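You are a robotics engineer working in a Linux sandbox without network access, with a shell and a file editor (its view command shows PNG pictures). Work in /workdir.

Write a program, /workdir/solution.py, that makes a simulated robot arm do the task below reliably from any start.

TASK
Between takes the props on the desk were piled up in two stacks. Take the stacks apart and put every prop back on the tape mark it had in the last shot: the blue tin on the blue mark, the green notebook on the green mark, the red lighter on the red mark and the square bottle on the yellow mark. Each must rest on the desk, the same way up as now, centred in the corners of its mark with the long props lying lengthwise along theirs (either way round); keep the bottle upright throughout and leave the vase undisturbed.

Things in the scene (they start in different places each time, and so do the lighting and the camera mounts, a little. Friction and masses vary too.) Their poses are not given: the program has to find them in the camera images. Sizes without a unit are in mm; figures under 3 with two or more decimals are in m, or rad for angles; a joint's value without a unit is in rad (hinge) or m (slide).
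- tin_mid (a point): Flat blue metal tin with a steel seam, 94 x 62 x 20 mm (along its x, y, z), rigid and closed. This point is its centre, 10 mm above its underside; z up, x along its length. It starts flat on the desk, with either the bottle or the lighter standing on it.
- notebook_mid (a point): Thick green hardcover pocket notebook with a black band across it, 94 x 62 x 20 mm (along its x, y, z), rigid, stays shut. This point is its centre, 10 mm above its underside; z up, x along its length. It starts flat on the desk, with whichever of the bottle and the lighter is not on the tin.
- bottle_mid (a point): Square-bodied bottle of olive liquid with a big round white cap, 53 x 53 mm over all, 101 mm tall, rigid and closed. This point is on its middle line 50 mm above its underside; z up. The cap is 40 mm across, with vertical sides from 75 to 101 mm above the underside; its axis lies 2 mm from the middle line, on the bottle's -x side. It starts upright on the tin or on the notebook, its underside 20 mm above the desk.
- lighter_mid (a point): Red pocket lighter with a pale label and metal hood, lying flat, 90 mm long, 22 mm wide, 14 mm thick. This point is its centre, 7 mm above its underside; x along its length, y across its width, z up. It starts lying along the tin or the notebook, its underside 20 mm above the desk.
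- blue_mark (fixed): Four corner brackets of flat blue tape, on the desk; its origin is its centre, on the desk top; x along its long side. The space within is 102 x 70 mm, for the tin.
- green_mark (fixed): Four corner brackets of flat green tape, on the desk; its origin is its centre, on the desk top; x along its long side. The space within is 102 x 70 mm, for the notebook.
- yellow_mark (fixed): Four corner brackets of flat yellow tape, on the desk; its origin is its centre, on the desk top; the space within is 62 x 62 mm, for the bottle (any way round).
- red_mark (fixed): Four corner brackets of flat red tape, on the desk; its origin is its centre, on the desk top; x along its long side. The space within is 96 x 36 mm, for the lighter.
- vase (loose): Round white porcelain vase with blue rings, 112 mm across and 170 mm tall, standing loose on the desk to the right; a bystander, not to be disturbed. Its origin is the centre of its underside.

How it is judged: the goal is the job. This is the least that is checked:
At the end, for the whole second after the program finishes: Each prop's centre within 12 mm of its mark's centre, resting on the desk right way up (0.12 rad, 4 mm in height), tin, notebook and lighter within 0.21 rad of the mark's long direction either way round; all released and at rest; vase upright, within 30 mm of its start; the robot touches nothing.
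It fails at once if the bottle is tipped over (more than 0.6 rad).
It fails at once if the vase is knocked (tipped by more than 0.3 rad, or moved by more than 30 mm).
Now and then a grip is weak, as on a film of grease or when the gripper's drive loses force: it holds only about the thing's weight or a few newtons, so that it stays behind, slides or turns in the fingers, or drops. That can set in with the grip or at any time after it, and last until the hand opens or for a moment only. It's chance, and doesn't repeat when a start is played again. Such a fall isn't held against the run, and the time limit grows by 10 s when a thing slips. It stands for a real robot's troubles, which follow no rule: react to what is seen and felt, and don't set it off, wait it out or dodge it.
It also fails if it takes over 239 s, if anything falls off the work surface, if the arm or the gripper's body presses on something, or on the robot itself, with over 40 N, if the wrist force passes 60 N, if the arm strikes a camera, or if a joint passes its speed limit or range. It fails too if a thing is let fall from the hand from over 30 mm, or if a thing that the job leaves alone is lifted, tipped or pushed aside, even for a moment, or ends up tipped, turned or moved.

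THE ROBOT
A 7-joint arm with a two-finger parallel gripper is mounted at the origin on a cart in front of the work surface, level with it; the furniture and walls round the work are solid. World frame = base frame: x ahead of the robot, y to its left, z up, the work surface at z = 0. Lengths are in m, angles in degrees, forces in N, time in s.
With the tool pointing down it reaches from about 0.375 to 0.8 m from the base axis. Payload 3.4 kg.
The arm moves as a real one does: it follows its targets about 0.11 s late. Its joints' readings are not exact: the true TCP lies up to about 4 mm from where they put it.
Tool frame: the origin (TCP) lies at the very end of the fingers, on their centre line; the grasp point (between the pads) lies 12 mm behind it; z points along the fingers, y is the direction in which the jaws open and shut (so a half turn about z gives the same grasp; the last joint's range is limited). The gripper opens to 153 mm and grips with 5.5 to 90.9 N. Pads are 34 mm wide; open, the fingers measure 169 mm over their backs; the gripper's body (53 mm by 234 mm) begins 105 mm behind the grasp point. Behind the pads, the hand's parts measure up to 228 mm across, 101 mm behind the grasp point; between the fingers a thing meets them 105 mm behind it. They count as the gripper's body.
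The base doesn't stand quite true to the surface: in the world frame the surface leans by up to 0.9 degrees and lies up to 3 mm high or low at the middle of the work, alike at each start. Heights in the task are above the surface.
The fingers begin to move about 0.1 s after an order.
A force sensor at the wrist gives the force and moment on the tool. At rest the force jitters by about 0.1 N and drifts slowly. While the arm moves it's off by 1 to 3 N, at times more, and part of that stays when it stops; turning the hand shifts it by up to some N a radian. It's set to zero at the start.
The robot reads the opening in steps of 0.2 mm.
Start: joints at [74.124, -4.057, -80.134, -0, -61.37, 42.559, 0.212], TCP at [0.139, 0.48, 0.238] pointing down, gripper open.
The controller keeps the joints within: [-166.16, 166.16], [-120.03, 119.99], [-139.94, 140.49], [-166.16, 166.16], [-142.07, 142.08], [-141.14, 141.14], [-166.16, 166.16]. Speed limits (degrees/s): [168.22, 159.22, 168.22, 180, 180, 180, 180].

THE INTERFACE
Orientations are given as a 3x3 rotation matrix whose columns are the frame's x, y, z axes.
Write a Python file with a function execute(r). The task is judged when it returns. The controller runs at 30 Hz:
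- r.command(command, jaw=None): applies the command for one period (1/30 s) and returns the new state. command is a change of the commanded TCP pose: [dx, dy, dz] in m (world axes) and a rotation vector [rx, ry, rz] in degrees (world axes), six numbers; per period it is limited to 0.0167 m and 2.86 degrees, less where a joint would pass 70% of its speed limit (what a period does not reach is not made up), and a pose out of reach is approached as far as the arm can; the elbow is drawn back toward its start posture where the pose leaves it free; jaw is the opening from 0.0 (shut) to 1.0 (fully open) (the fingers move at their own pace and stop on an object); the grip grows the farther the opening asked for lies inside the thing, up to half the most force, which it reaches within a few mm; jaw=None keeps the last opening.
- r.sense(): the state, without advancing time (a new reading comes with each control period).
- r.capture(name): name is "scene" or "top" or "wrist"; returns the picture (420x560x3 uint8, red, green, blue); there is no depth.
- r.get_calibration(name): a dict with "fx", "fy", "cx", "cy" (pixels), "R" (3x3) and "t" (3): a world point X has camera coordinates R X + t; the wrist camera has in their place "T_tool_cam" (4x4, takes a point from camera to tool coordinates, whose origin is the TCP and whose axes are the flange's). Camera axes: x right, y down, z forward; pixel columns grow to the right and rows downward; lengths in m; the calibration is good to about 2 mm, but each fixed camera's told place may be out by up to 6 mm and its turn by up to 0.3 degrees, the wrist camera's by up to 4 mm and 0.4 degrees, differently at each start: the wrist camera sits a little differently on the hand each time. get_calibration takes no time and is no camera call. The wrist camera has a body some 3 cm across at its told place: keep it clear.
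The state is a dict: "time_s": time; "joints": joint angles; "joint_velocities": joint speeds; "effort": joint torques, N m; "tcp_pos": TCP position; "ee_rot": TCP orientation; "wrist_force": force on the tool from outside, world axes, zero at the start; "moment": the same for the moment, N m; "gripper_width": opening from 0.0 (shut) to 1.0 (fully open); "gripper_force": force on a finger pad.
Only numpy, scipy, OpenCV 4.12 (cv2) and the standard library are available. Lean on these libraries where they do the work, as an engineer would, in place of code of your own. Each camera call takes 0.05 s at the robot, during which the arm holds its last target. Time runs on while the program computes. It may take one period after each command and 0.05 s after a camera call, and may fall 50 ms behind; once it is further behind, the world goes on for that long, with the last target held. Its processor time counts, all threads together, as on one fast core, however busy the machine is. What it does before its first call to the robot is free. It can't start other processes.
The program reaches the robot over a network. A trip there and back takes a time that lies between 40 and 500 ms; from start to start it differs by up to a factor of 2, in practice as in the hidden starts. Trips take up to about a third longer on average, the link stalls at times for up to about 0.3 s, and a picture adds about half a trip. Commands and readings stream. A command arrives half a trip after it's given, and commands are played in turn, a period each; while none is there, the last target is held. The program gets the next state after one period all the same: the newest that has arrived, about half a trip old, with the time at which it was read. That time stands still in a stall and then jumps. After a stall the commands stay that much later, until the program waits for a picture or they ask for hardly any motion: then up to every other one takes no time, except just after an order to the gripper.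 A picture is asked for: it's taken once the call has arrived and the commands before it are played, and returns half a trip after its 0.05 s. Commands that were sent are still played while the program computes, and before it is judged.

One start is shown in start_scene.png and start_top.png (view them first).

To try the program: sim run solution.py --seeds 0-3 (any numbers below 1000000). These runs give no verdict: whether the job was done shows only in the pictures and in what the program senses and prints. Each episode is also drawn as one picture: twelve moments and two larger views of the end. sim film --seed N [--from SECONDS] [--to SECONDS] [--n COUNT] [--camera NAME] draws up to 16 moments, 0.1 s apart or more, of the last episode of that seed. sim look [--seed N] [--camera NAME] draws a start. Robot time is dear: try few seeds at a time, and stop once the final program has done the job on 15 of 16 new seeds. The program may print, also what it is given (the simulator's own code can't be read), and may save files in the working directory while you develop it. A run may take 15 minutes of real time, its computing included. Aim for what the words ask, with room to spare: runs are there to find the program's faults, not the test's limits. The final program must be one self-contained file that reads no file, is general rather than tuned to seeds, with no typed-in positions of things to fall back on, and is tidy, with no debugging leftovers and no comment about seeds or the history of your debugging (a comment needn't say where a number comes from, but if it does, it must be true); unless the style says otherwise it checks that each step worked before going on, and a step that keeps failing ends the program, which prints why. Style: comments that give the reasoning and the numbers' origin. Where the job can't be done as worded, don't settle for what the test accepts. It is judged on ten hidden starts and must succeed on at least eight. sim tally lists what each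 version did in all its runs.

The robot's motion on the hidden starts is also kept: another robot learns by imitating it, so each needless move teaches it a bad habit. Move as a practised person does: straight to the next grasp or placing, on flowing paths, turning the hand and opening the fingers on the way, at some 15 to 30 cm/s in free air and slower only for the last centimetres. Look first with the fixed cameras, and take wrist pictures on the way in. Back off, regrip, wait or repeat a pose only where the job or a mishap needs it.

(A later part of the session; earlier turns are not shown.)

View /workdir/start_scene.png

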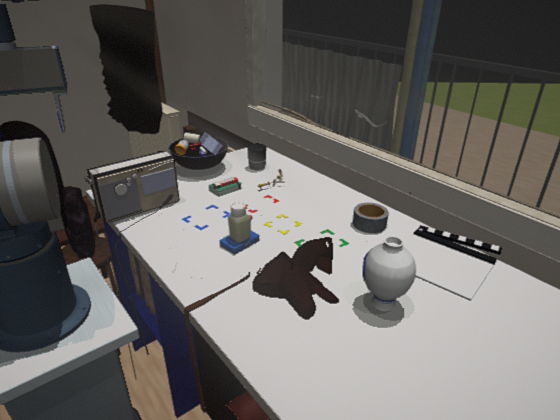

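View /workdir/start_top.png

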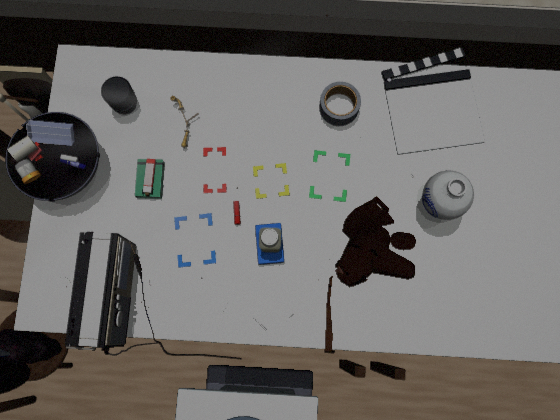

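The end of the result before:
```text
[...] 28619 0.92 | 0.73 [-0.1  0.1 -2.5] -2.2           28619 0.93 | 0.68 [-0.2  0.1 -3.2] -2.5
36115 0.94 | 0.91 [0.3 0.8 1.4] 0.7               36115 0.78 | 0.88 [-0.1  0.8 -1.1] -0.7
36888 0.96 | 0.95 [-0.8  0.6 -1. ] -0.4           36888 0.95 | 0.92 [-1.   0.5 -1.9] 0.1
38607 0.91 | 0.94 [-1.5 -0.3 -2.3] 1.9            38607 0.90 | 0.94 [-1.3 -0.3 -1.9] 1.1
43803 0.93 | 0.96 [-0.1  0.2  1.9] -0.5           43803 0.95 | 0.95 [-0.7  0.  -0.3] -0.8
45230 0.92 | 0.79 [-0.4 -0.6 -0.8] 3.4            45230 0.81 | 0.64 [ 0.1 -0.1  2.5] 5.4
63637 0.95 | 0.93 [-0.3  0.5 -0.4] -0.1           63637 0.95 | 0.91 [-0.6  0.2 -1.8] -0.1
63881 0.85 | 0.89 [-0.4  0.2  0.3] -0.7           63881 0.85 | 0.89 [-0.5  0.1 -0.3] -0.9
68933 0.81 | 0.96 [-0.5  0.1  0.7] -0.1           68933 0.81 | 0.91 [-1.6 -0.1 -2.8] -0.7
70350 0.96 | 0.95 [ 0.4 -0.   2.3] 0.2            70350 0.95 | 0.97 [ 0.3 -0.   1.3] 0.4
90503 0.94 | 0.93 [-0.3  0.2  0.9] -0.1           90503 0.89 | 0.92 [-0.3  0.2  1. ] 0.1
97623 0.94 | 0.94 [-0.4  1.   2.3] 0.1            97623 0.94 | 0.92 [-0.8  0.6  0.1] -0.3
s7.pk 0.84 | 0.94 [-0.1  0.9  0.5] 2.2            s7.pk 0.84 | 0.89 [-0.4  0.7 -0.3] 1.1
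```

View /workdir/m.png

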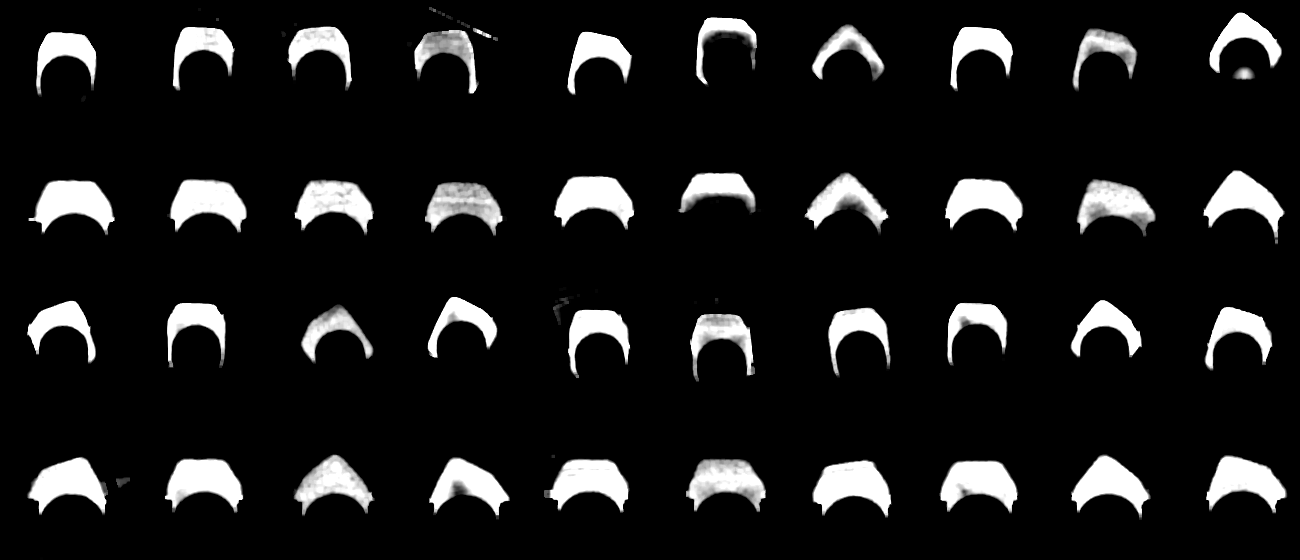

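```bash
cd /workdir && cat solution.py
```

```bash
cd /workdir && cat bot.py ed.py; cat a.txt; echo; cat b.txt
```

```text
"""Unstack four props and put each back on its tape mark.

The top camera gives the rough layout. One wrist picture on the way in to each grasp and each
placing then fixes the prop, the mark and the desk's height, by fitting the known shapes to
colour edges. Props are set down by touch. One that slips is looked for and picked up again.

Lengths are in m and angles in rad. The "hand frame" is the tool frame turned upright: origin
at the fingertips, x towards the wrist camera, y along the jaws, z up.
"""
import itertools

import cv2
import numpy as np
from scipy.optimize import least_squares
from scipy.special import betainc

cv2.setNumThreads(1)  # processor time counts for all threads together, so more gain nothing


class Failure(Exception):
    """The job cannot go on; the message says why."""


# ---------------------------------------------------------------------------------- geometry

def frame(position=(0, 0, 0), rotvec=(0, 0, 0)):
    T = np.eye(4)
    T[:3, :3] = cv2.Rodrigues(np.array(rotvec, float))[0]
    T[:3, 3] = position
    return T


def upright(position, yaw):
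    return frame(position, (0, 0, yaw))


def apply(T, points):
    return points @ T[:3, :3].T + T[:3, 3]


def yaw_of(T):
    return np.arctan2(T[1, 0], T[0, 0])


def wrap(angle, period):
    """The smallest turn that equals `angle` for a shape that repeats every `period`."""
    return (angle + period / 2) % period - period / 2


def degrees(start, stop, step):
    return np.radians(np.arange(start, stop, step))


def box(xs, ys, zs):
    return np.array(list(itertools.product(xs, ys, zs)), float)


def rounded(half, radius, zs):
    """Corner points of a square with rounded corners (a circle if radius == half)."""
    arc = np.linspace(-1, 1, 3 if radius < half else 7) * np.pi / 4
    ring = [np.sign([np.cos(mid), np.sin(mid)]) * (half - radius) + radius * np.array([np.cos(a), np.sin(a)])
            for mid in degrees(45, 360, 90) for a in mid + arc]
    return np.array([[x, y, z] for z in zs for x, y in ring])


FLIP = np.diag([-1.0, 1.0, -1.0, 1.0])  # tool frame <-> hand frame


# ------------------------------------------------------------------------------------ shapes

class Shape:
    """What a thing looks like, as lists of point sets in its own frame (origin on its underside).

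    edges:   outlines at which `colour` ends; each is a convex body, or a polygon if `flat`.
    patches: (colour, convex bodies) pairs that make up the template for a coarse search.
    solids:  convex bodies that hide what is behind them.
    holes:   convex parts of another colour that stand in front of the coloured ones.
    period:  the turn after which it fits its mark again.
    sides:   the turns, by whole periods, that it looks different at.
    """

    def __init__(self, colour, edges, patches=(), solids=(), holes=(), period=np.pi, sides=(0,), flat=False):
        self.colour, self.edges, self.patches, self.solids = colour, edges, patches, solids
        self.holes, self.period, self.sides, self.flat = holes, period, sides, flat
        self.size = np.ptp(np.vstack(solids or edges), axis=0)


def mark_shape(colour, length, width, arm):
    """Four brackets round the space given in the task. The tape's width (10 mm) and the
    length of the arms were measured in wrist pictures."""
    tape = 0.010
    corner = np.array([[0, 0], [-arm, 0], [-arm, -tape], [-tape, -tape], [-tape, -arm], [0, -arm]])
    corner = np.c_[corner + [length / 2 + tape, width / 2 + tape], np.zeros(6)]
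    brackets = [corner * [sx, sy, 1] for sx in (1, -1) for sy in (1, -1)]
    return Shape(colour, brackets, [(colour, brackets)], flat=True,
                 period=np.pi / 2 if length == width else np.pi)


def slab_shape(colour, band=None):
    """Tin or notebook. Depending on the light the colour ends at the lid's edge or at the foot;
    in wrist pictures it stops 0.6 to 0.8 mm short of the full size. `band` is a black strip across."""
    xs, ys = (-0.0462, 0.0462), (-0.0304, 0.0304)
    lid, body = box(xs, ys, [0.020]), box(xs, ys, (0, 0.020))
    return Shape(colour, [lid, body], [(colour, [body])], [box((-0.047, 0.047), (-0.031, 0.031), (0, 0.020))],
                 holes=[box(band, ys, [0.020])] if band else [], sides=(0, np.pi) if band else (0,))


def lighter_shape():
    """Measured in wrist pictures: the red case is 69 mm long and rounded, and its label leaves
    a 13 mm end and a thin rim red. The rest of the 90 mm is the hood."""
    top, ys = [0.014], (-0.0105, 0.0105)
    body = box((-0.045, 0.045), (-0.011, 0.011), (0, 0.014))
    case = np.vstack([box((-0.0238, 0.0446), ys, top), box((-0.018, 0.044), ys, [0.003])])
    red = [box((0.032, 0.045), ys, (0.003, 0.014))] + [box((-0.024, 0.032), (y, 0.9 * y), top) for y in ys]
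    return Shape("red", [case], [("red", red), ("no slab", [body])], [body], sides=(0, np.pi))


CAP_OFFSET = np.array([-0.002, 0, 0])  # of the cap's axis from the bottle's middle line


def bottle_shape():
    """The white cap and the clear shell hardly show against the desk, so what is fitted is the
    olive liquid (its size fitted to wrist pictures) and the bite that the cap takes out of it."""
    liquid = np.vstack([rounded(0.0219, 0.008, [0.003]), rounded(0.0240, 0.008, [0.065])])
    cap = rounded(0.0195, 0.0195, (0.075, 0.099)) + CAP_OFFSET
    return Shape("olive", [liquid], [("olive", [liquid])],
                 [rounded(0.0265, 0.008, (0, 0.070)), rounded(0.020, 0.020, (0.075, 0.101)) + CAP_OFFSET],
                 holes=[cap], period=np.pi / 2, sides=np.arange(4) * np.pi / 2)


def pad_shape(opening):
    """The two blue pads in the hand frame, with their sizes as fitted to wrist pictures.
    The blue ends about 2 mm short of the fingertips (from touching the desk)."""
    ys = opening / 2 + np.array([0, 0.0027])
    return Shape("blue", [box((-0.0155, 0.0155), side * ys, (0.0022, 0.0628)) for side in (1, -1)])


def finger_solids(opening):
    """The tapering fingers and their slides in the hand frame, a little larger than they look."""
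    half = opening / 2
    fingers = [np.vstack([box((-0.018, 0.018), side * np.array([half, half + 0.009]), [0]),
                          box((-0.018, 0.018), side * np.array([half, half + 0.018]), [0.115])])
               for side in (1, -1)]
    slides = [box((-0.020, 0.030), side * np.array([half, half + 0.042]), (0.113, 0.117)) for side in (1, -1)]
    return fingers + slides


HAND_BODY = box((-0.027, 0.021), (-0.117, 0.117), (0.113, 0.117))  # as far as it cuts off the wrist picture

PROPS = {"bottle": bottle_shape(), "lighter": lighter_shape(),
         "tin": slab_shape("blue"), "notebook": slab_shape("green", band=(0.0326, 0.0380))}
MARKS = {"bottle": mark_shape("yellow", 0.062, 0.062, 0.026), "lighter": mark_shape("red", 0.096, 0.036, 0.022),
         "tin": mark_shape("blue", 0.102, 0.070, 0.030), "notebook": mark_shape("green", 0.102, 0.070, 0.030)}
SLABS = ("tin", "notebook")
SLAB_HEIGHT = 0.020


# ---------------------------------------------------------------------------------- pictures

# Saturation at which a pixel begins to count as a colour, and at which it fully does.
SATURATION = {"red": (0.08, 0.30), "green": (0.04, 0.14), "blue": (0.05, 0.20), "yellow": (0.12, 0.30)}


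def ramp(value, none, full):
    return np.clip((value - none) / (full - none), 0, 1)


class Picture:
    """An image as colour maps, with the pose and the lens of the camera that took it."""

    def __init__(self, image, calibration, camera):
        self.focal = np.array([calibration["fx"], calibration["fy"]])
        self.centre = np.array([calibration["cx"], calibration["cy"]])
        self.camera = camera  # camera to world
        self.size = image.shape[:2]
        # The white desk is the largest bright area; balancing on it removes the light's tint.
        sample = image[::6, ::6].reshape(-1, 3).astype(np.float32)
        white = np.median(sample[np.argsort(sample.sum(1))][int(0.65 * len(sample)):int(0.9 * len(sample))], axis=0)
        r, g, b = cv2.split(cv2.GaussianBlur(image.astype(np.float32) / white, (0, 0), 0.6))
        # A colour's excess is linear in the pixel values, which is right for locating edges;
        # divided by the brightness it is the same in shadow, which is right for naming colours.
        self.excess = {"red": r - np.maximum(g, b), "green": g - np.maximum(r, b),
                       "blue": b - np.maximum(r, g), "yellow": np.minimum(r, g) - b}
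        brightness = np.maximum(np.maximum(r, g), b) + 0.08
        self.share = {name: ramp(self.excess[name] / brightness, *SATURATION[name]) for name in SATURATION}
        # Olive is so faint that white in a warmer lamp's light looks yellower. Lamps differ much less
        # in `tint` (green against magenta), and what is left goes by comparing with the white nearby.
        # In pictures the tint is 0.06 for the liquid and over 0.2 for the notebook and the yellow
        # tape. Their rims pass through olive and are removed as too thin.
        r, g, b = (np.log(channel + 0.02) for channel in (r, g, b))
        tint = cv2.bilateralFilter(g - 0.6 * r - 0.4 * b, 5, 0.03, 2)
        not_blue = ramp(r - b, -0.25, -0.12)
        plain = not_blue * (np.abs(tint) < 0.03)
        tint -= cv2.blur(tint * plain, (51, 51)) / (cv2.blur(plain, (51, 51)) + 0.02)
        olive = ramp(tint, 0.015, 0.045) * ramp(tint, 0.17, 0.11) * not_blue
        self.share["olive"] = cv2.morphologyEx(olive, cv2.MORPH_OPEN, np.ones((3, 3), np.uint8))
        self.excess["olive"] = 0.1 * cv2.GaussianBlur(self.share["olive"], (0, 0), 0.8)
        self.share["no slab"] = 1 - np.maximum(self.share["blue"], self.share["green"])

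    def project(self, points):
        local = (points - self.camera[:3, 3]) @ self.camera[:3, :3]
        return local[:, :2] / np.maximum(local[:, 2:], 0.01) * self.focal + self.centre

    def on_level(self, pixel, z):
        ray = self.camera[:3, :3] @ np.append((pixel - self.centre) / self.focal, 1)
        return self.camera[:3, 3] + ray * (z - self.camera[2, 3]) / ray[2]

    def outline(self, points, T, flat=False):
        """The points that bound a body in this picture, and their pixels, in clockwise order."""
        pixels = self.project(apply(T, points)).astype(np.float32)
        order = np.arange(len(points)) if flat else cv2.convexHull(pixels, returnPoints=False)[:, 0]
        if cv2.contourArea(pixels[order], oriented=True) < 0:
            order = order[::-1]
        return points[order], pixels[order]

    def draw(self, bodies, size=None, corner=(0, 0), flat=False):
        """A mask of the (points, pose) bodies, in a window with the given size and corner."""
        mask = np.zeros(size or self.size, np.uint8)
        for points, T in bodies:
            pixels = self.outline(points, T, flat)[1] - corner
            cv2.fillPoly(mask, [np.round(pixels * 16).astype(np.int32)], 1, shift=4)
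        return mask

    def hidden(self, bodies):
        """Where these bodies, or the picture's border, hide things or spoil their edges."""
        mask = self.draw(bodies)
        mask[[0, -1]] = mask[:, [0, -1]] = 1
        return cv2.dilate(mask, np.ones((7, 7), np.uint8)) > 0

    def edge_points(self, shape, T, hidden):
        """The visible points on a shape's edges, about 3 pixels apart, with their outward
        normals in the picture, and the share of the edges that is visible."""
        points, normals = [], []
        for body, way in [(body, 1) for body in shape.edges] + [(body, -1) for body in shape.holes]:
            corners, pixels = (a[::way] for a in self.outline(body, T, shape.flat))
            steps = np.roll(pixels, -1, axis=0) - pixels
            for a, b, step in zip(corners, np.roll(corners, -1, axis=0), steps):
                length = np.hypot(*step)
                count = min(round(length / 3), 60)
                if count:
                    points.append(a + np.outer((np.arange(count) + 0.5) / count, b - a))
                    normals.append(np.tile([step[1] / length, -step[0] / length], (count, 1)))
        points, normals = np.vstack(points), np.vstack(normals)
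        pixels = self.project(apply(T, points))

        def at(mask, pixels):
            u, v = np.clip(np.round(pixels), 0, np.array(self.size[::-1]) - 1).astype(int).T
            return mask[v, u]

        seen = ~at(hidden, pixels)
        if shape.holes:  # an edge shows only where there is colour on its inner side
            body, holes = (self.draw([(part, T) for part in parts]) for parts in (shape.edges, shape.holes))
            seen &= at(body > holes, pixels - 2.5 * normals)
        return points[seen], normals[seen], seen.mean()

    def find_edges(self, colour, pixels, normals, reach):
        """How far along each normal, within `reach` pixels, the colour ends (nan if nowhere)."""
        along = np.arange(-reach - 1.5, reach + 1.6, 0.5)
        grid = (pixels[:, None] + normals[:, None] * along[:, None]).astype(np.float32)
        excess, share = (cv2.remap(m[colour], grid, None, cv2.INTER_LINEAR) for m in (self.excess, self.share))
        # The steepest drop that has the colour on its inner side, near ones preferred, to a
        # fraction of a pixel by a parabola through it.
        drop = excess[:, :-2] - excess[:, 2:]
        inside = np.maximum(share[:, :-6], share[:, 1:-5])
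        peak = drop[:, 2:-2]
        valid = (peak >= drop[:, 1:-3]) & (peak > drop[:, 3:-1]) & (peak > 0.012) & (inside > 0.4)
        merit = valid * peak * np.exp(-(along[3:-3] / reach) ** 2)
        rows, k = np.arange(len(pixels)), merit.argmax(1)
        before, at, after = (drop[rows, k + i] for i in (1, 2, 3))
        offset = along[k + 3] + 0.25 * (after - before) / np.maximum(2 * at - before - after, 1e-6)
        return np.where(valid[rows, k], offset, np.nan)

    def search(self, shape, T, reach, turns, hidden=False):
        """Slide the shape's template, turned by each of `turns`, up to `reach` from pose T.
        `hidden` pixels count neither way. Returns the best pose and its contrast with its
        surroundings (up to 1 for each of the shape's patches)."""
        middle = T[:3, 3] + [0, 0, shape.size[2] / 2]
        pixel = self.project(middle[None])[0]
        scale = self.focal[0] / np.linalg.norm(middle - self.camera[:3, 3])
        rim = max(2, round(0.007 * scale))
        half = int(0.6 * np.linalg.norm(shape.size) * scale) + rim
        slide = int(reach * scale) + 1
        corner = np.round(pixel) - half
        size = (2 * half + 1,) * 2
        windows = {}
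        for colour, _ in shape.patches:
            share = np.where(hidden, np.float32(0.3), self.share[colour])
            windows[colour] = cv2.warpAffine(share, np.c_[np.eye(2), slide - corner],
                                             (2 * (half + slide) + 1,) * 2, flags=cv2.INTER_NEAREST)
        best = (-np.inf, None, None)
        for turn in turns:
            turned = T @ upright((0, 0, 0), turn)
            uncovered = 1 - self.draw([(body, turned) for body in shape.holes], size, corner)
< truncated lines 294-719 >
...lf may lie closer to the bottle than the margin.
        return above | (gap > (MARGIN if above[-1] else np.clip(gap[-1] - 0.003, 0, MARGIN)))

    def route(self, goal, opening):
        """The quickest clear path made of three overlapping strokes: up, across and down.
        With the bottle in the way it bows round it or, failing that, arches over it."""
        start, world = self.arm.target, self.world
        across = goal - start
        distance = np.linalg.norm(across[:2])
        side = np.array([-across[1], across[0]]) / max(distance, 1e-6)
        floor = max(CRUISE, CARRY + GRASP[world.held][1]) if world.held else CRUISE
        low = max(start[2], goal[2], floor)
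        arch = 0 if world.held == "bottle" else self.over_bottle()
        bows = [bow for bow in (-0.04, 0.04, -0.08, 0.08, -0.12, 0.12)
                if cv2.pointPolygonTest(world.clear_area, tuple((start + across / 2)[:2] + bow * side), True) > -0.01]
        ways = [(low, 0), (max(low, arch), 0)] + [(low, bow) for bow in bows]
        # How far into the rise the hand sets off, and how much of the descent it makes on the way.
        leads, overlaps = (0, 0.15, 0.3, 0.45, 0.6, 0.8, 1), (1, 0.85, 0.7, 0.55, 0.4, 0)
        options = []
        for (top, bow), lead, overlap in itertools.product(ways, leads, overlaps):
            up = time_for(top - start[2]) if top - start[2] > 0.001 else 0.001
            down = time_for(top - goal[2]) + 0.25 if top - goal[2] > 0.001 else 0.001  # ends at a picture
            over = time_for(np.hypot(distance, 2.3 * bow), across[3])  # about the length of the bowed path
            descent = max(lead * up + over - overlap * down, 0.7 * up)
            duration = max(descent + down, lead * up + over)
            # A load is better carried low: it has less far to fall.
            cost = duration + abs(bow) + 10 * top * bool(world.held)
            options.append((cost, duration, top, bow, up, lead * up, over, descent, down))
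        for _, duration, top, bow, up, departure, over, descent, down in sorted(options):
            t = ticks(duration)
            progress = ease(t, departure, over)
            path = start + np.outer(progress, across)
            path[:, :2] += np.outer(4 * progress * (1 - progress) * bow, side)
            path[:, 2] = start[2] + (top - start[2]) * ease(t, 0, up) + (goal[2] - top) * ease(t, descent, down)
            # Leave straight up and arrive steeply, so that nothing low is brushed. A turn of the
            # hand counts as the distance that the ends of its body swing through.
            length = distance + 0.1 * abs(across[3])
            leaving = start[2] + LIFT + STEEP * (progress * length - 0.002)
            arriving = goal[2] + STEEP * ((1 - progress) * length - 0.002)
            least = np.minimum(np.minimum(leaving, arriving), floor - 0.004)
            fine = (path[:, 2] > least) & self.clear_of_bottle(path, opening)
            if fine[progress * length > 0.002].all():
                # Strokes that overlap add up in speed; stretch the time if that is too fast.
                stretch = max(np.linalg.norm(np.diff(path[:, :3], axis=0), axis=1).max() * RATE / TOP_SPEED, 1)
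                slower = ticks(t[-1] * stretch) / stretch
                return np.column_stack([np.interp(slower, t, column) for column in path.T])
        raise Failure("there is no room for the fingers beside the bottle")

    def travel(self, goal, opening=None):
        """Go to `goal`, setting the jaws on the way. Returns False if the load is lost."""
        arm = self.arm
        opening = opening or arm.opening
        path = self.route(goal, max(arm.opening, opening))
        # The jaws wait until they are above what they have just let go of, and free to open.
        free = self.clear_of_bottle(path, opening) & (path[:, 2] > min(arm.target[2] + LIFT + 0.008, goal[2] - 0.001))
        for i, target in enumerate(path):
            if free[i:].all():
                arm.opening = opening
            arm.step(target)
            if self.world.held and not self.in_grip():
                self.note_loss()
                arm.brake(path[i + 1:])
                return False
        return True

    def descend(self, goal, stop, crawl, overrun):
        """Line up over `goal` and go down to it, then on by `crawl`, until stop(). Returns whether
        it was stopped. The crawl covers `overrun` in the time it takes to react, because the arm
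        is stiff: each mm too far presses with 8.5 N (measured)."""
        arm = self.arm
        start = arm.target
        over = time_for(np.linalg.norm((goal - start)[:2]), (goal - start)[3])
        down = time_for(2 * abs(start[2] - goal[2]))  # at half pace, so as not to overshoot
        begin = max(0.8 * over - 0.55 * down, 0)
        speed = overrun / max(arm.delay, 0.2)
        t = ticks(max(begin + 0.85 * down + crawl / speed, begin + down, over))
        path = start + np.outer(ease(t, 0, over), goal - start)
        path[:, 2] = (start[2] + (goal - start)[2] * ease(t, begin, down)
                      - np.clip((t - begin - 0.85 * down) * speed, 0, crawl))
        for target in path:
            arm.step(target)
            if stop():
                return True
        return False

    def height_over(self, goal):
        """How far the hand was above a target when last reported."""
        return self.arm.state["tcp_pos"][2] + self.world.arm_error[2] - (goal + self.arm.offset)[2]

    def look(self):
        """Take a wrist picture and update the world with it."""
        arm = self.arm
        arm.hold(0.2)  # the arm is 0.11 s behind its targets and takes a moment to settle
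        image = arm.capture("wrist")
        self.world.update(image, arm.hand(), arm.width)
        arm.offset[:3] = arm.state["tcp_pos"] + self.world.arm_error - arm.target[:3]

    # ---- where the hand goes

    def grasp_goal(self, name):
        """The hand's target for gripping a prop where it lies."""
        world = self.world
        T = world.pose[name]
        _, height, point = GRASP[name]
        position = apply(T, point + [0, 0, height])
        near = np.arctan2(position[1], position[0])  # the last joint's middle
        if name == "bottle":
            # Gripped askew, the cap is wider and twists in the pads, so the jaws go square to the
            # faces: to the pair that needs the least turning, from here or on to the mark.
            over_it = np.linalg.norm(position[:2] - self.arm.target[:2]) < NEAR
            near = self.arm.target[3] if over_it else near + wrap(yaw_of(world.mark(name)) - near, np.pi / 2)
        yaw = near + wrap(yaw_of(T) - near, PROPS[name].period)
        return np.append(position, yaw) - self.arm.offset

    def free_grasp(self, name):
        """The grasp nearest a prop's middle at which the fingers come down beside the other props."""
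        world, middle = self.world, self.grasp_goal(name)
        if name == "bottle":  # its cap is above everything else
            return middle
        outer = self.arm.opening / 2 + 0.008
        tips = box(np.linspace(-0.017, 0.017, 4), (-outer, -outer + 0.008, outer - 0.008, outer), [0])

        def free(goal):
            points = apply(upright((goal + self.arm.offset)[:3], goal[3]), tips)
            for other, T in world.pose.items():
                local, size = apply(np.linalg.inv(world.resting(other, T)), points), PROPS[other].size
                inside = np.all(np.abs(local[:, :2]) < size[:2] / 2, axis=1) & (local[:, 2] < size[2])
                if other != name and inside.any():
                    return False
            return True

        along = np.array([np.cos(middle[3]), np.sin(middle[3]), 0, 0])
        goals = list(filter(free, (middle + shift * along for shift in (0, 0.026, -0.026))))
        if self.blocked >= len(goals):
            raise Failure(f"there is no room for the fingers beside the {name}")
        return goals[self.blocked]

    def place_goal(self):
        """The hand's target that stands the held prop on the middle of its mark."""
        world = self.world
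        mark, period = world.mark(world.held), PROPS[world.held].period
        near = self.arm.target[3] if world.held == "bottle" else np.arctan2(mark[1, 3], mark[0, 3])
        yaw = near + wrap(yaw_of(mark) - yaw_of(world.in_hand) - near, period)
        position = mark[:3, 3] - apply(upright((0, 0, 0), yaw), world.in_hand[:3, 3])
        return np.append(position, yaw) - self.arm.offset

    # ---- the steps

    def put_on_mark(self, name, reach=0.020):
        """Bring one prop to its mark, trying again after a mishap. Returns whether it was moved."""
        for attempt in range(TRIES):
            self.approach(name, reach)
            if self.world.on_mark(name):
                return attempt > 0
            if self.pick(name, careful=reach > NEAR) and self.place(name):
                return True
            reach = 0.08
        raise Failure(f"the {name} is not on its mark after {TRIES} tries")

    def approach(self, name, reach):
        """Stop above a prop, jaws ready, and find it. If it isn't there, look from higher up."""
        for reach in (reach, 0.16):
            self.look_at(name, reach)
            if self.world.locate(name, reach, ANY_TURN if reach > NEAR or name == "bottle" else np.radians(15)):
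                if np.linalg.norm((self.grasp_goal(name) - self.arm.target)[:2]) < NEAR:
                    return
                self.look_at(name, 0.015)
                if self.world.locate(name, 0.015, np.radians(9)):
                    return
        raise Failure(f"the wrist camera cannot find the {name} the right way up")

    def look_at(self, name, reach):
        """Take a picture from above a prop; the less sure its place, the higher and the wider the jaws."""
        opening = max(GRASP[name][0] + ROOM, 0.1 * (reach > NEAR))
        goal = self.grasp_goal(name) + [0, 0, depth_in_fingers(name) + HOVER + max(reach - NEAR, 0), 0]
        if name != "bottle" and not self.clear_of_bottle(goal[None], opening)[0]:
            goal[2] = max(goal[2], self.over_bottle())
        self.travel(goal, opening)
        self.look()

    def pick(self, name, careful):
        """Grip a prop. A dropped one may lie against something, so then the fingers feel their way."""
        arm, world = self.arm, self.world
        width, _, point = GRASP[name]
        arm.opening = width + ROOM
        goal = self.free_grasp(name) if careful else self.grasp_goal(name)
        crawl = 0.018 * careful
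        met = self.descend(goal + [0, 0, crawl, 0], lambda: arm.push > TOUCH * (1 if careful else 2), crawl, 0.004)
        if met and self.height_over(goal) > 0.003:  # any lower, it is only what the prop lies on
            print(f"The fingers met something on the way to the {name}.")
            self.blocked += 1
            return False
        for _ in range(2):
            arm.opening = width - SQUEEZE
            if arm.hold(arm.delay + 0.7, lambda: arm.state["gripper_force"] > 10 and abs(arm.width - width) < 0.004):
                break
            print(f"No firm grip on the {name}.")
            self.release(name, rise=0)
        else:
            return False
        hand = arm.hand()
        hand[:3, 3] += world.arm_error
        T = np.linalg.inv(hand) @ world.pose.pop(name)
        # The pads centre what they close on, and square up anything with flat sides.
        yaw = yaw_of(T) - (name != "bottle") * wrap(yaw_of(T), np.pi)
        world.held, world.in_hand = name, upright(T[:3, 3], yaw)
        world.in_hand[1, 3] -= apply(world.in_hand, point)[1]
        self.blocked = 0
        return True

    def place(self, name):
        """Carry the held prop to its mark and set it down. Returns whether all went as it should."""
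        arm, world = self.arm, self.world
        source = world.on_desk(*arm.target[:2], 0)[:3, 3]
        # Stop for the picture so low that a slipping prop would reach the desk before it left the
        # fingers. From any higher, the delay could bring the fingers down hard on a fallen prop.
        hover = depth_in_fingers(name) - 0.0025
        if not self.travel(self.place_goal() + [0, 0, hover, 0]):
            return False
        self.look()
        if not self.in_grip():
            self.note_loss()
            return False
        # This picture has also improved the desk's slope, and with it the height the prop was taken at.
        world.in_hand[2, 3] += world.on_desk(*source[:2], 0)[2, 3] - source[2]
        depth = world.in_hand[2, 3]
        seated = world.locate_in_hand()
        # With a light grip, a prop that slides down now and meets the desk early is only pushed back up.
        arm.opening = max(arm.width, GRASP[name][0] - 0.0002) - LIGHT_SQUEEZE
        goal = self.place_goal()
        # Feel for the desk from just above it; sooner if the prop has slid, all the way if it has shifted much.
        early = 0.0015 + 2 * max(depth - world.in_hand[2, 3], 0) if seated else arm.target[2] - goal[2]

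        def touching():
            return arm.push > (TOUCH if self.height_over(goal) < early + 0.003 else 30)

        touched = self.descend(goal + [0, 0, early, 0], touching, early + 0.007, 0.0015 if seated else 0.003)
        as_planned = seated and touched and abs(self.height_over(goal)) < 0.005
        if not as_planned:
            print(f"The {name} was not set down as planned and needs another look.")
        world.pose[name] = world.resting(name, upright((goal + arm.offset)[:3], goal[3]) @ world.in_hand)
        world.held = None
        self.release(name, rise=0.0015)
        return as_planned

    def release(self, name, rise):
        """Open just clear of the prop, rising a little to take the pressure off the desk."""
        arm = self.arm
        arm.opening = GRASP[name][0] + 0.014
        start = arm.target
        for t in ticks(0.25):  # the fingers start 0.1 s late
            arm.step(start + [0, 0, rise * ease(t, 0, 0.25), 0])

    def note_loss(self):
        """The load has left the fingers: it should lie about under where they were then."""
        world, name = self.world, self.world.held
        print(f"The {name} slipped out of the fingers.")
        world.pose[name] = world.resting(name, self.arm.hand() @ world.in_hand)
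        world.held = None

    def inspect(self):
        """Draw back to where one picture shows all the marks; return the props that aren't on theirs."""
        world = self.world
        marks = np.array([world.mark(name)[:2, 3] for name in MARKS])
        x, y = (marks.min(0) + marks.max(0)) / 2
        self.travel(np.array([x - 0.02, y, 0.24, 0]), FULL_OPENING)
        self.look()
        return [name for name in PROPS if not (world.locate(name, 0.010, np.radians(6)) and world.on_mark(name))]


def execute(r):
    try:
        Job(r).run()
    except Failure as failure:
        print(f"Stopped: {failure}.")
```

```text
from replay import *
import glob,io,contextlib
O=[]
for f in sorted(glob.glob('d/run_*.pk')):
    ev=pickle.load(open(f,'rb'));cal={e[1]:e[2] for e in ev if e[0]=='cal'};C=[(e[2],ev[i+1][1]) for i,e in enumerate(ev) if e[0]=='cap']
    w=S.World(C[0][0],cal['top'],cal['wrist']);out=[]
    im,s=C[1];w.update(im,hand(S,s),s['gripper_width']*.153);w.locate('bottle',.02,3);T=w.pose['bottle']
    out.append('%.2f'%w.picture.refine(S.PROPS['bottle'],T,w.picture.hidden(w.hiding('bottle')),S.LYING)[0]);A=w.picture.share['olive']
    j=next((j for j,(im,s) in enumerate(C) if s['gripper_force']>10),None)
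    if j:
        g=next(e[3] for e in ev if e[0]=='cmd' and e[3]['gripper_force']>10)
        w.in_hand=np.linalg.inv(hand(S,g))@w.pose.pop('bottle');w.held='bottle';im,s=C[j];w.update(im,hand(S,s),s['gripper_width']*.153)
        T0=w.hand@w.in_hand;a,T=w.picture.refine(S.PROPS['bottle'],T0,w.picture.hidden(w.hiding('bottle'))|w.tape('bottle'),S.GRIPPED)
        out+=['| %.2f'%a,((np.linalg.inv(T0)@T)[:3,3]*1e3).round(1),np.degrees(S.yaw_of(np.linalg.inv(T0)@T)).round(1)]
    print(f[6:11],*out);O.append(np.vstack([A[150:290,210:340],w.picture.share['olive'][150:290,210:340]])*255)
O+=[O[0]*0]*(-len(O)%10)
cv2.imwrite('m.png',np.vstack([np.hstack(O[i:i+10]) for i in range(0,len(O),10)]).astype('u1'))
s=open('/workdir/solution.py').read()
def rep(a,b):
    global s
    assert s.count(a)==1,(s.count(a),a)
    s=s.replace(a,b)
def between(a,b,new):
    global s
    i=s.index(a);j=s.index(b,i);s=s[:i]+new+s[j:]
def save():
    open('/workdir/solution.py','w').write(s);open('/workdir/dev.py','w').write(s+open('/workdir/rec.py').read())
01024 0.95 | 0.95 [0.4 0.2 0.9] -0.2
02547 0.92 | 0.93 [-1.4 -0.1 -1.9] -0.6
03550 0.79 | 0.86 [-1.4 -0.1 -2. ] -3.5
08734 0.55 | 0.61 [-0.5  0.5  0.4] 5.6
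10543 0.94 | 0.94 [0.1 0.2 0.7] 0.2
27231 0.79 | 0.66 [ 0.3 -0.2  0.6] 0.0
27391 0.97 | 0.73 [-0.5  1.6  0.1] 0.2
28619 0.92 | 0.73 [-0.1  0.1 -2.5] -2.2
36115 0.94 | 0.91 [0.3 0.8 1.4] 0.7
36888 0.96 | 0.95 [-0.8  0.6 -1. ] -0.4
38607 0.91 | 0.94 [-1.5 -0.3 -2.3] 1.9
43803 0.93 | 0.96 [-0.1  0.2  1.9] -0.5
45230 0.92 | 0.79 [-0.4 -0.6 -0.8] 3.4
63637 0.95 | 0.93 [-0.3  0.5 -0.4] -0.1
63881 0.85 | 0.89 [-0.4  0.2  0.3] -0.7
68933 0.81 | 0.96 [-0.5  0.1  0.7] -0.1
70350 0.96 | 0.95 [ 0.4 -0.   2.3] 0.2
90503 0.94 | 0.93 [-0.3  0.2  0.9] -0.1
97623 0.94 | 0.94 [-0.4  1.   2.3] 0.1
s7.pk 0.84 | 0.94 [-0.1  0.9  0.5] 2.2

01024 0.93 | 0.94 [0.1 0.2 0.2] 0.6
02547 0.94 | 0.92 [-1.4  0.1 -2.5] -0.2
03550 0.83 | 0.88 [-1.3 -0.1 -2.1] -2.2
08734 0.83 | 0.83 [-0.3  0.2 -3.4] -2.0
10543 0.94 | 0.93 [0.  0.2 0. ] 1.5
27231 0.67 | 0.57 [-0.5 -0.6 -0.4] 1.6
27391 0.78 | 0.63 [-2.3 -0.2  0.7] -0.8
28619 0.93 | 0.68 [-0.2  0.1 -3.2] -2.5
36115 0.78 | 0.88 [-0.1  0.8 -1.1] -0.7
36888 0.95 | 0.92 [-1.   0.5 -1.9] 0.1
38607 0.90 | 0.94 [-1.3 -0.3 -1.9] 1.1
43803 0.95 | 0.95 [-0.7  0.  -0.3] -0.8
45230 0.81 | 0.64 [ 0.1 -0.1  2.5] 5.4
63637 0.95 | 0.91 [-0.6  0.2 -1.8] -0.1
63881 0.85 | 0.89 [-0.5  0.1 -0.3] -0.9
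68933 0.81 | 0.91 [-1.6 -0.1 -2.8] -0.7
70350 0.95 | 0.97 [ 0.3 -0.   1.3] 0.4
90503 0.89 | 0.92 [-0.3  0.2  1. ] 0.1
97623 0.94 | 0.92 [-0.8  0.6  0.1] -0.3
s7.pk 0.84 | 0.89 [-0.4  0.7 -0.3] 1.1
```

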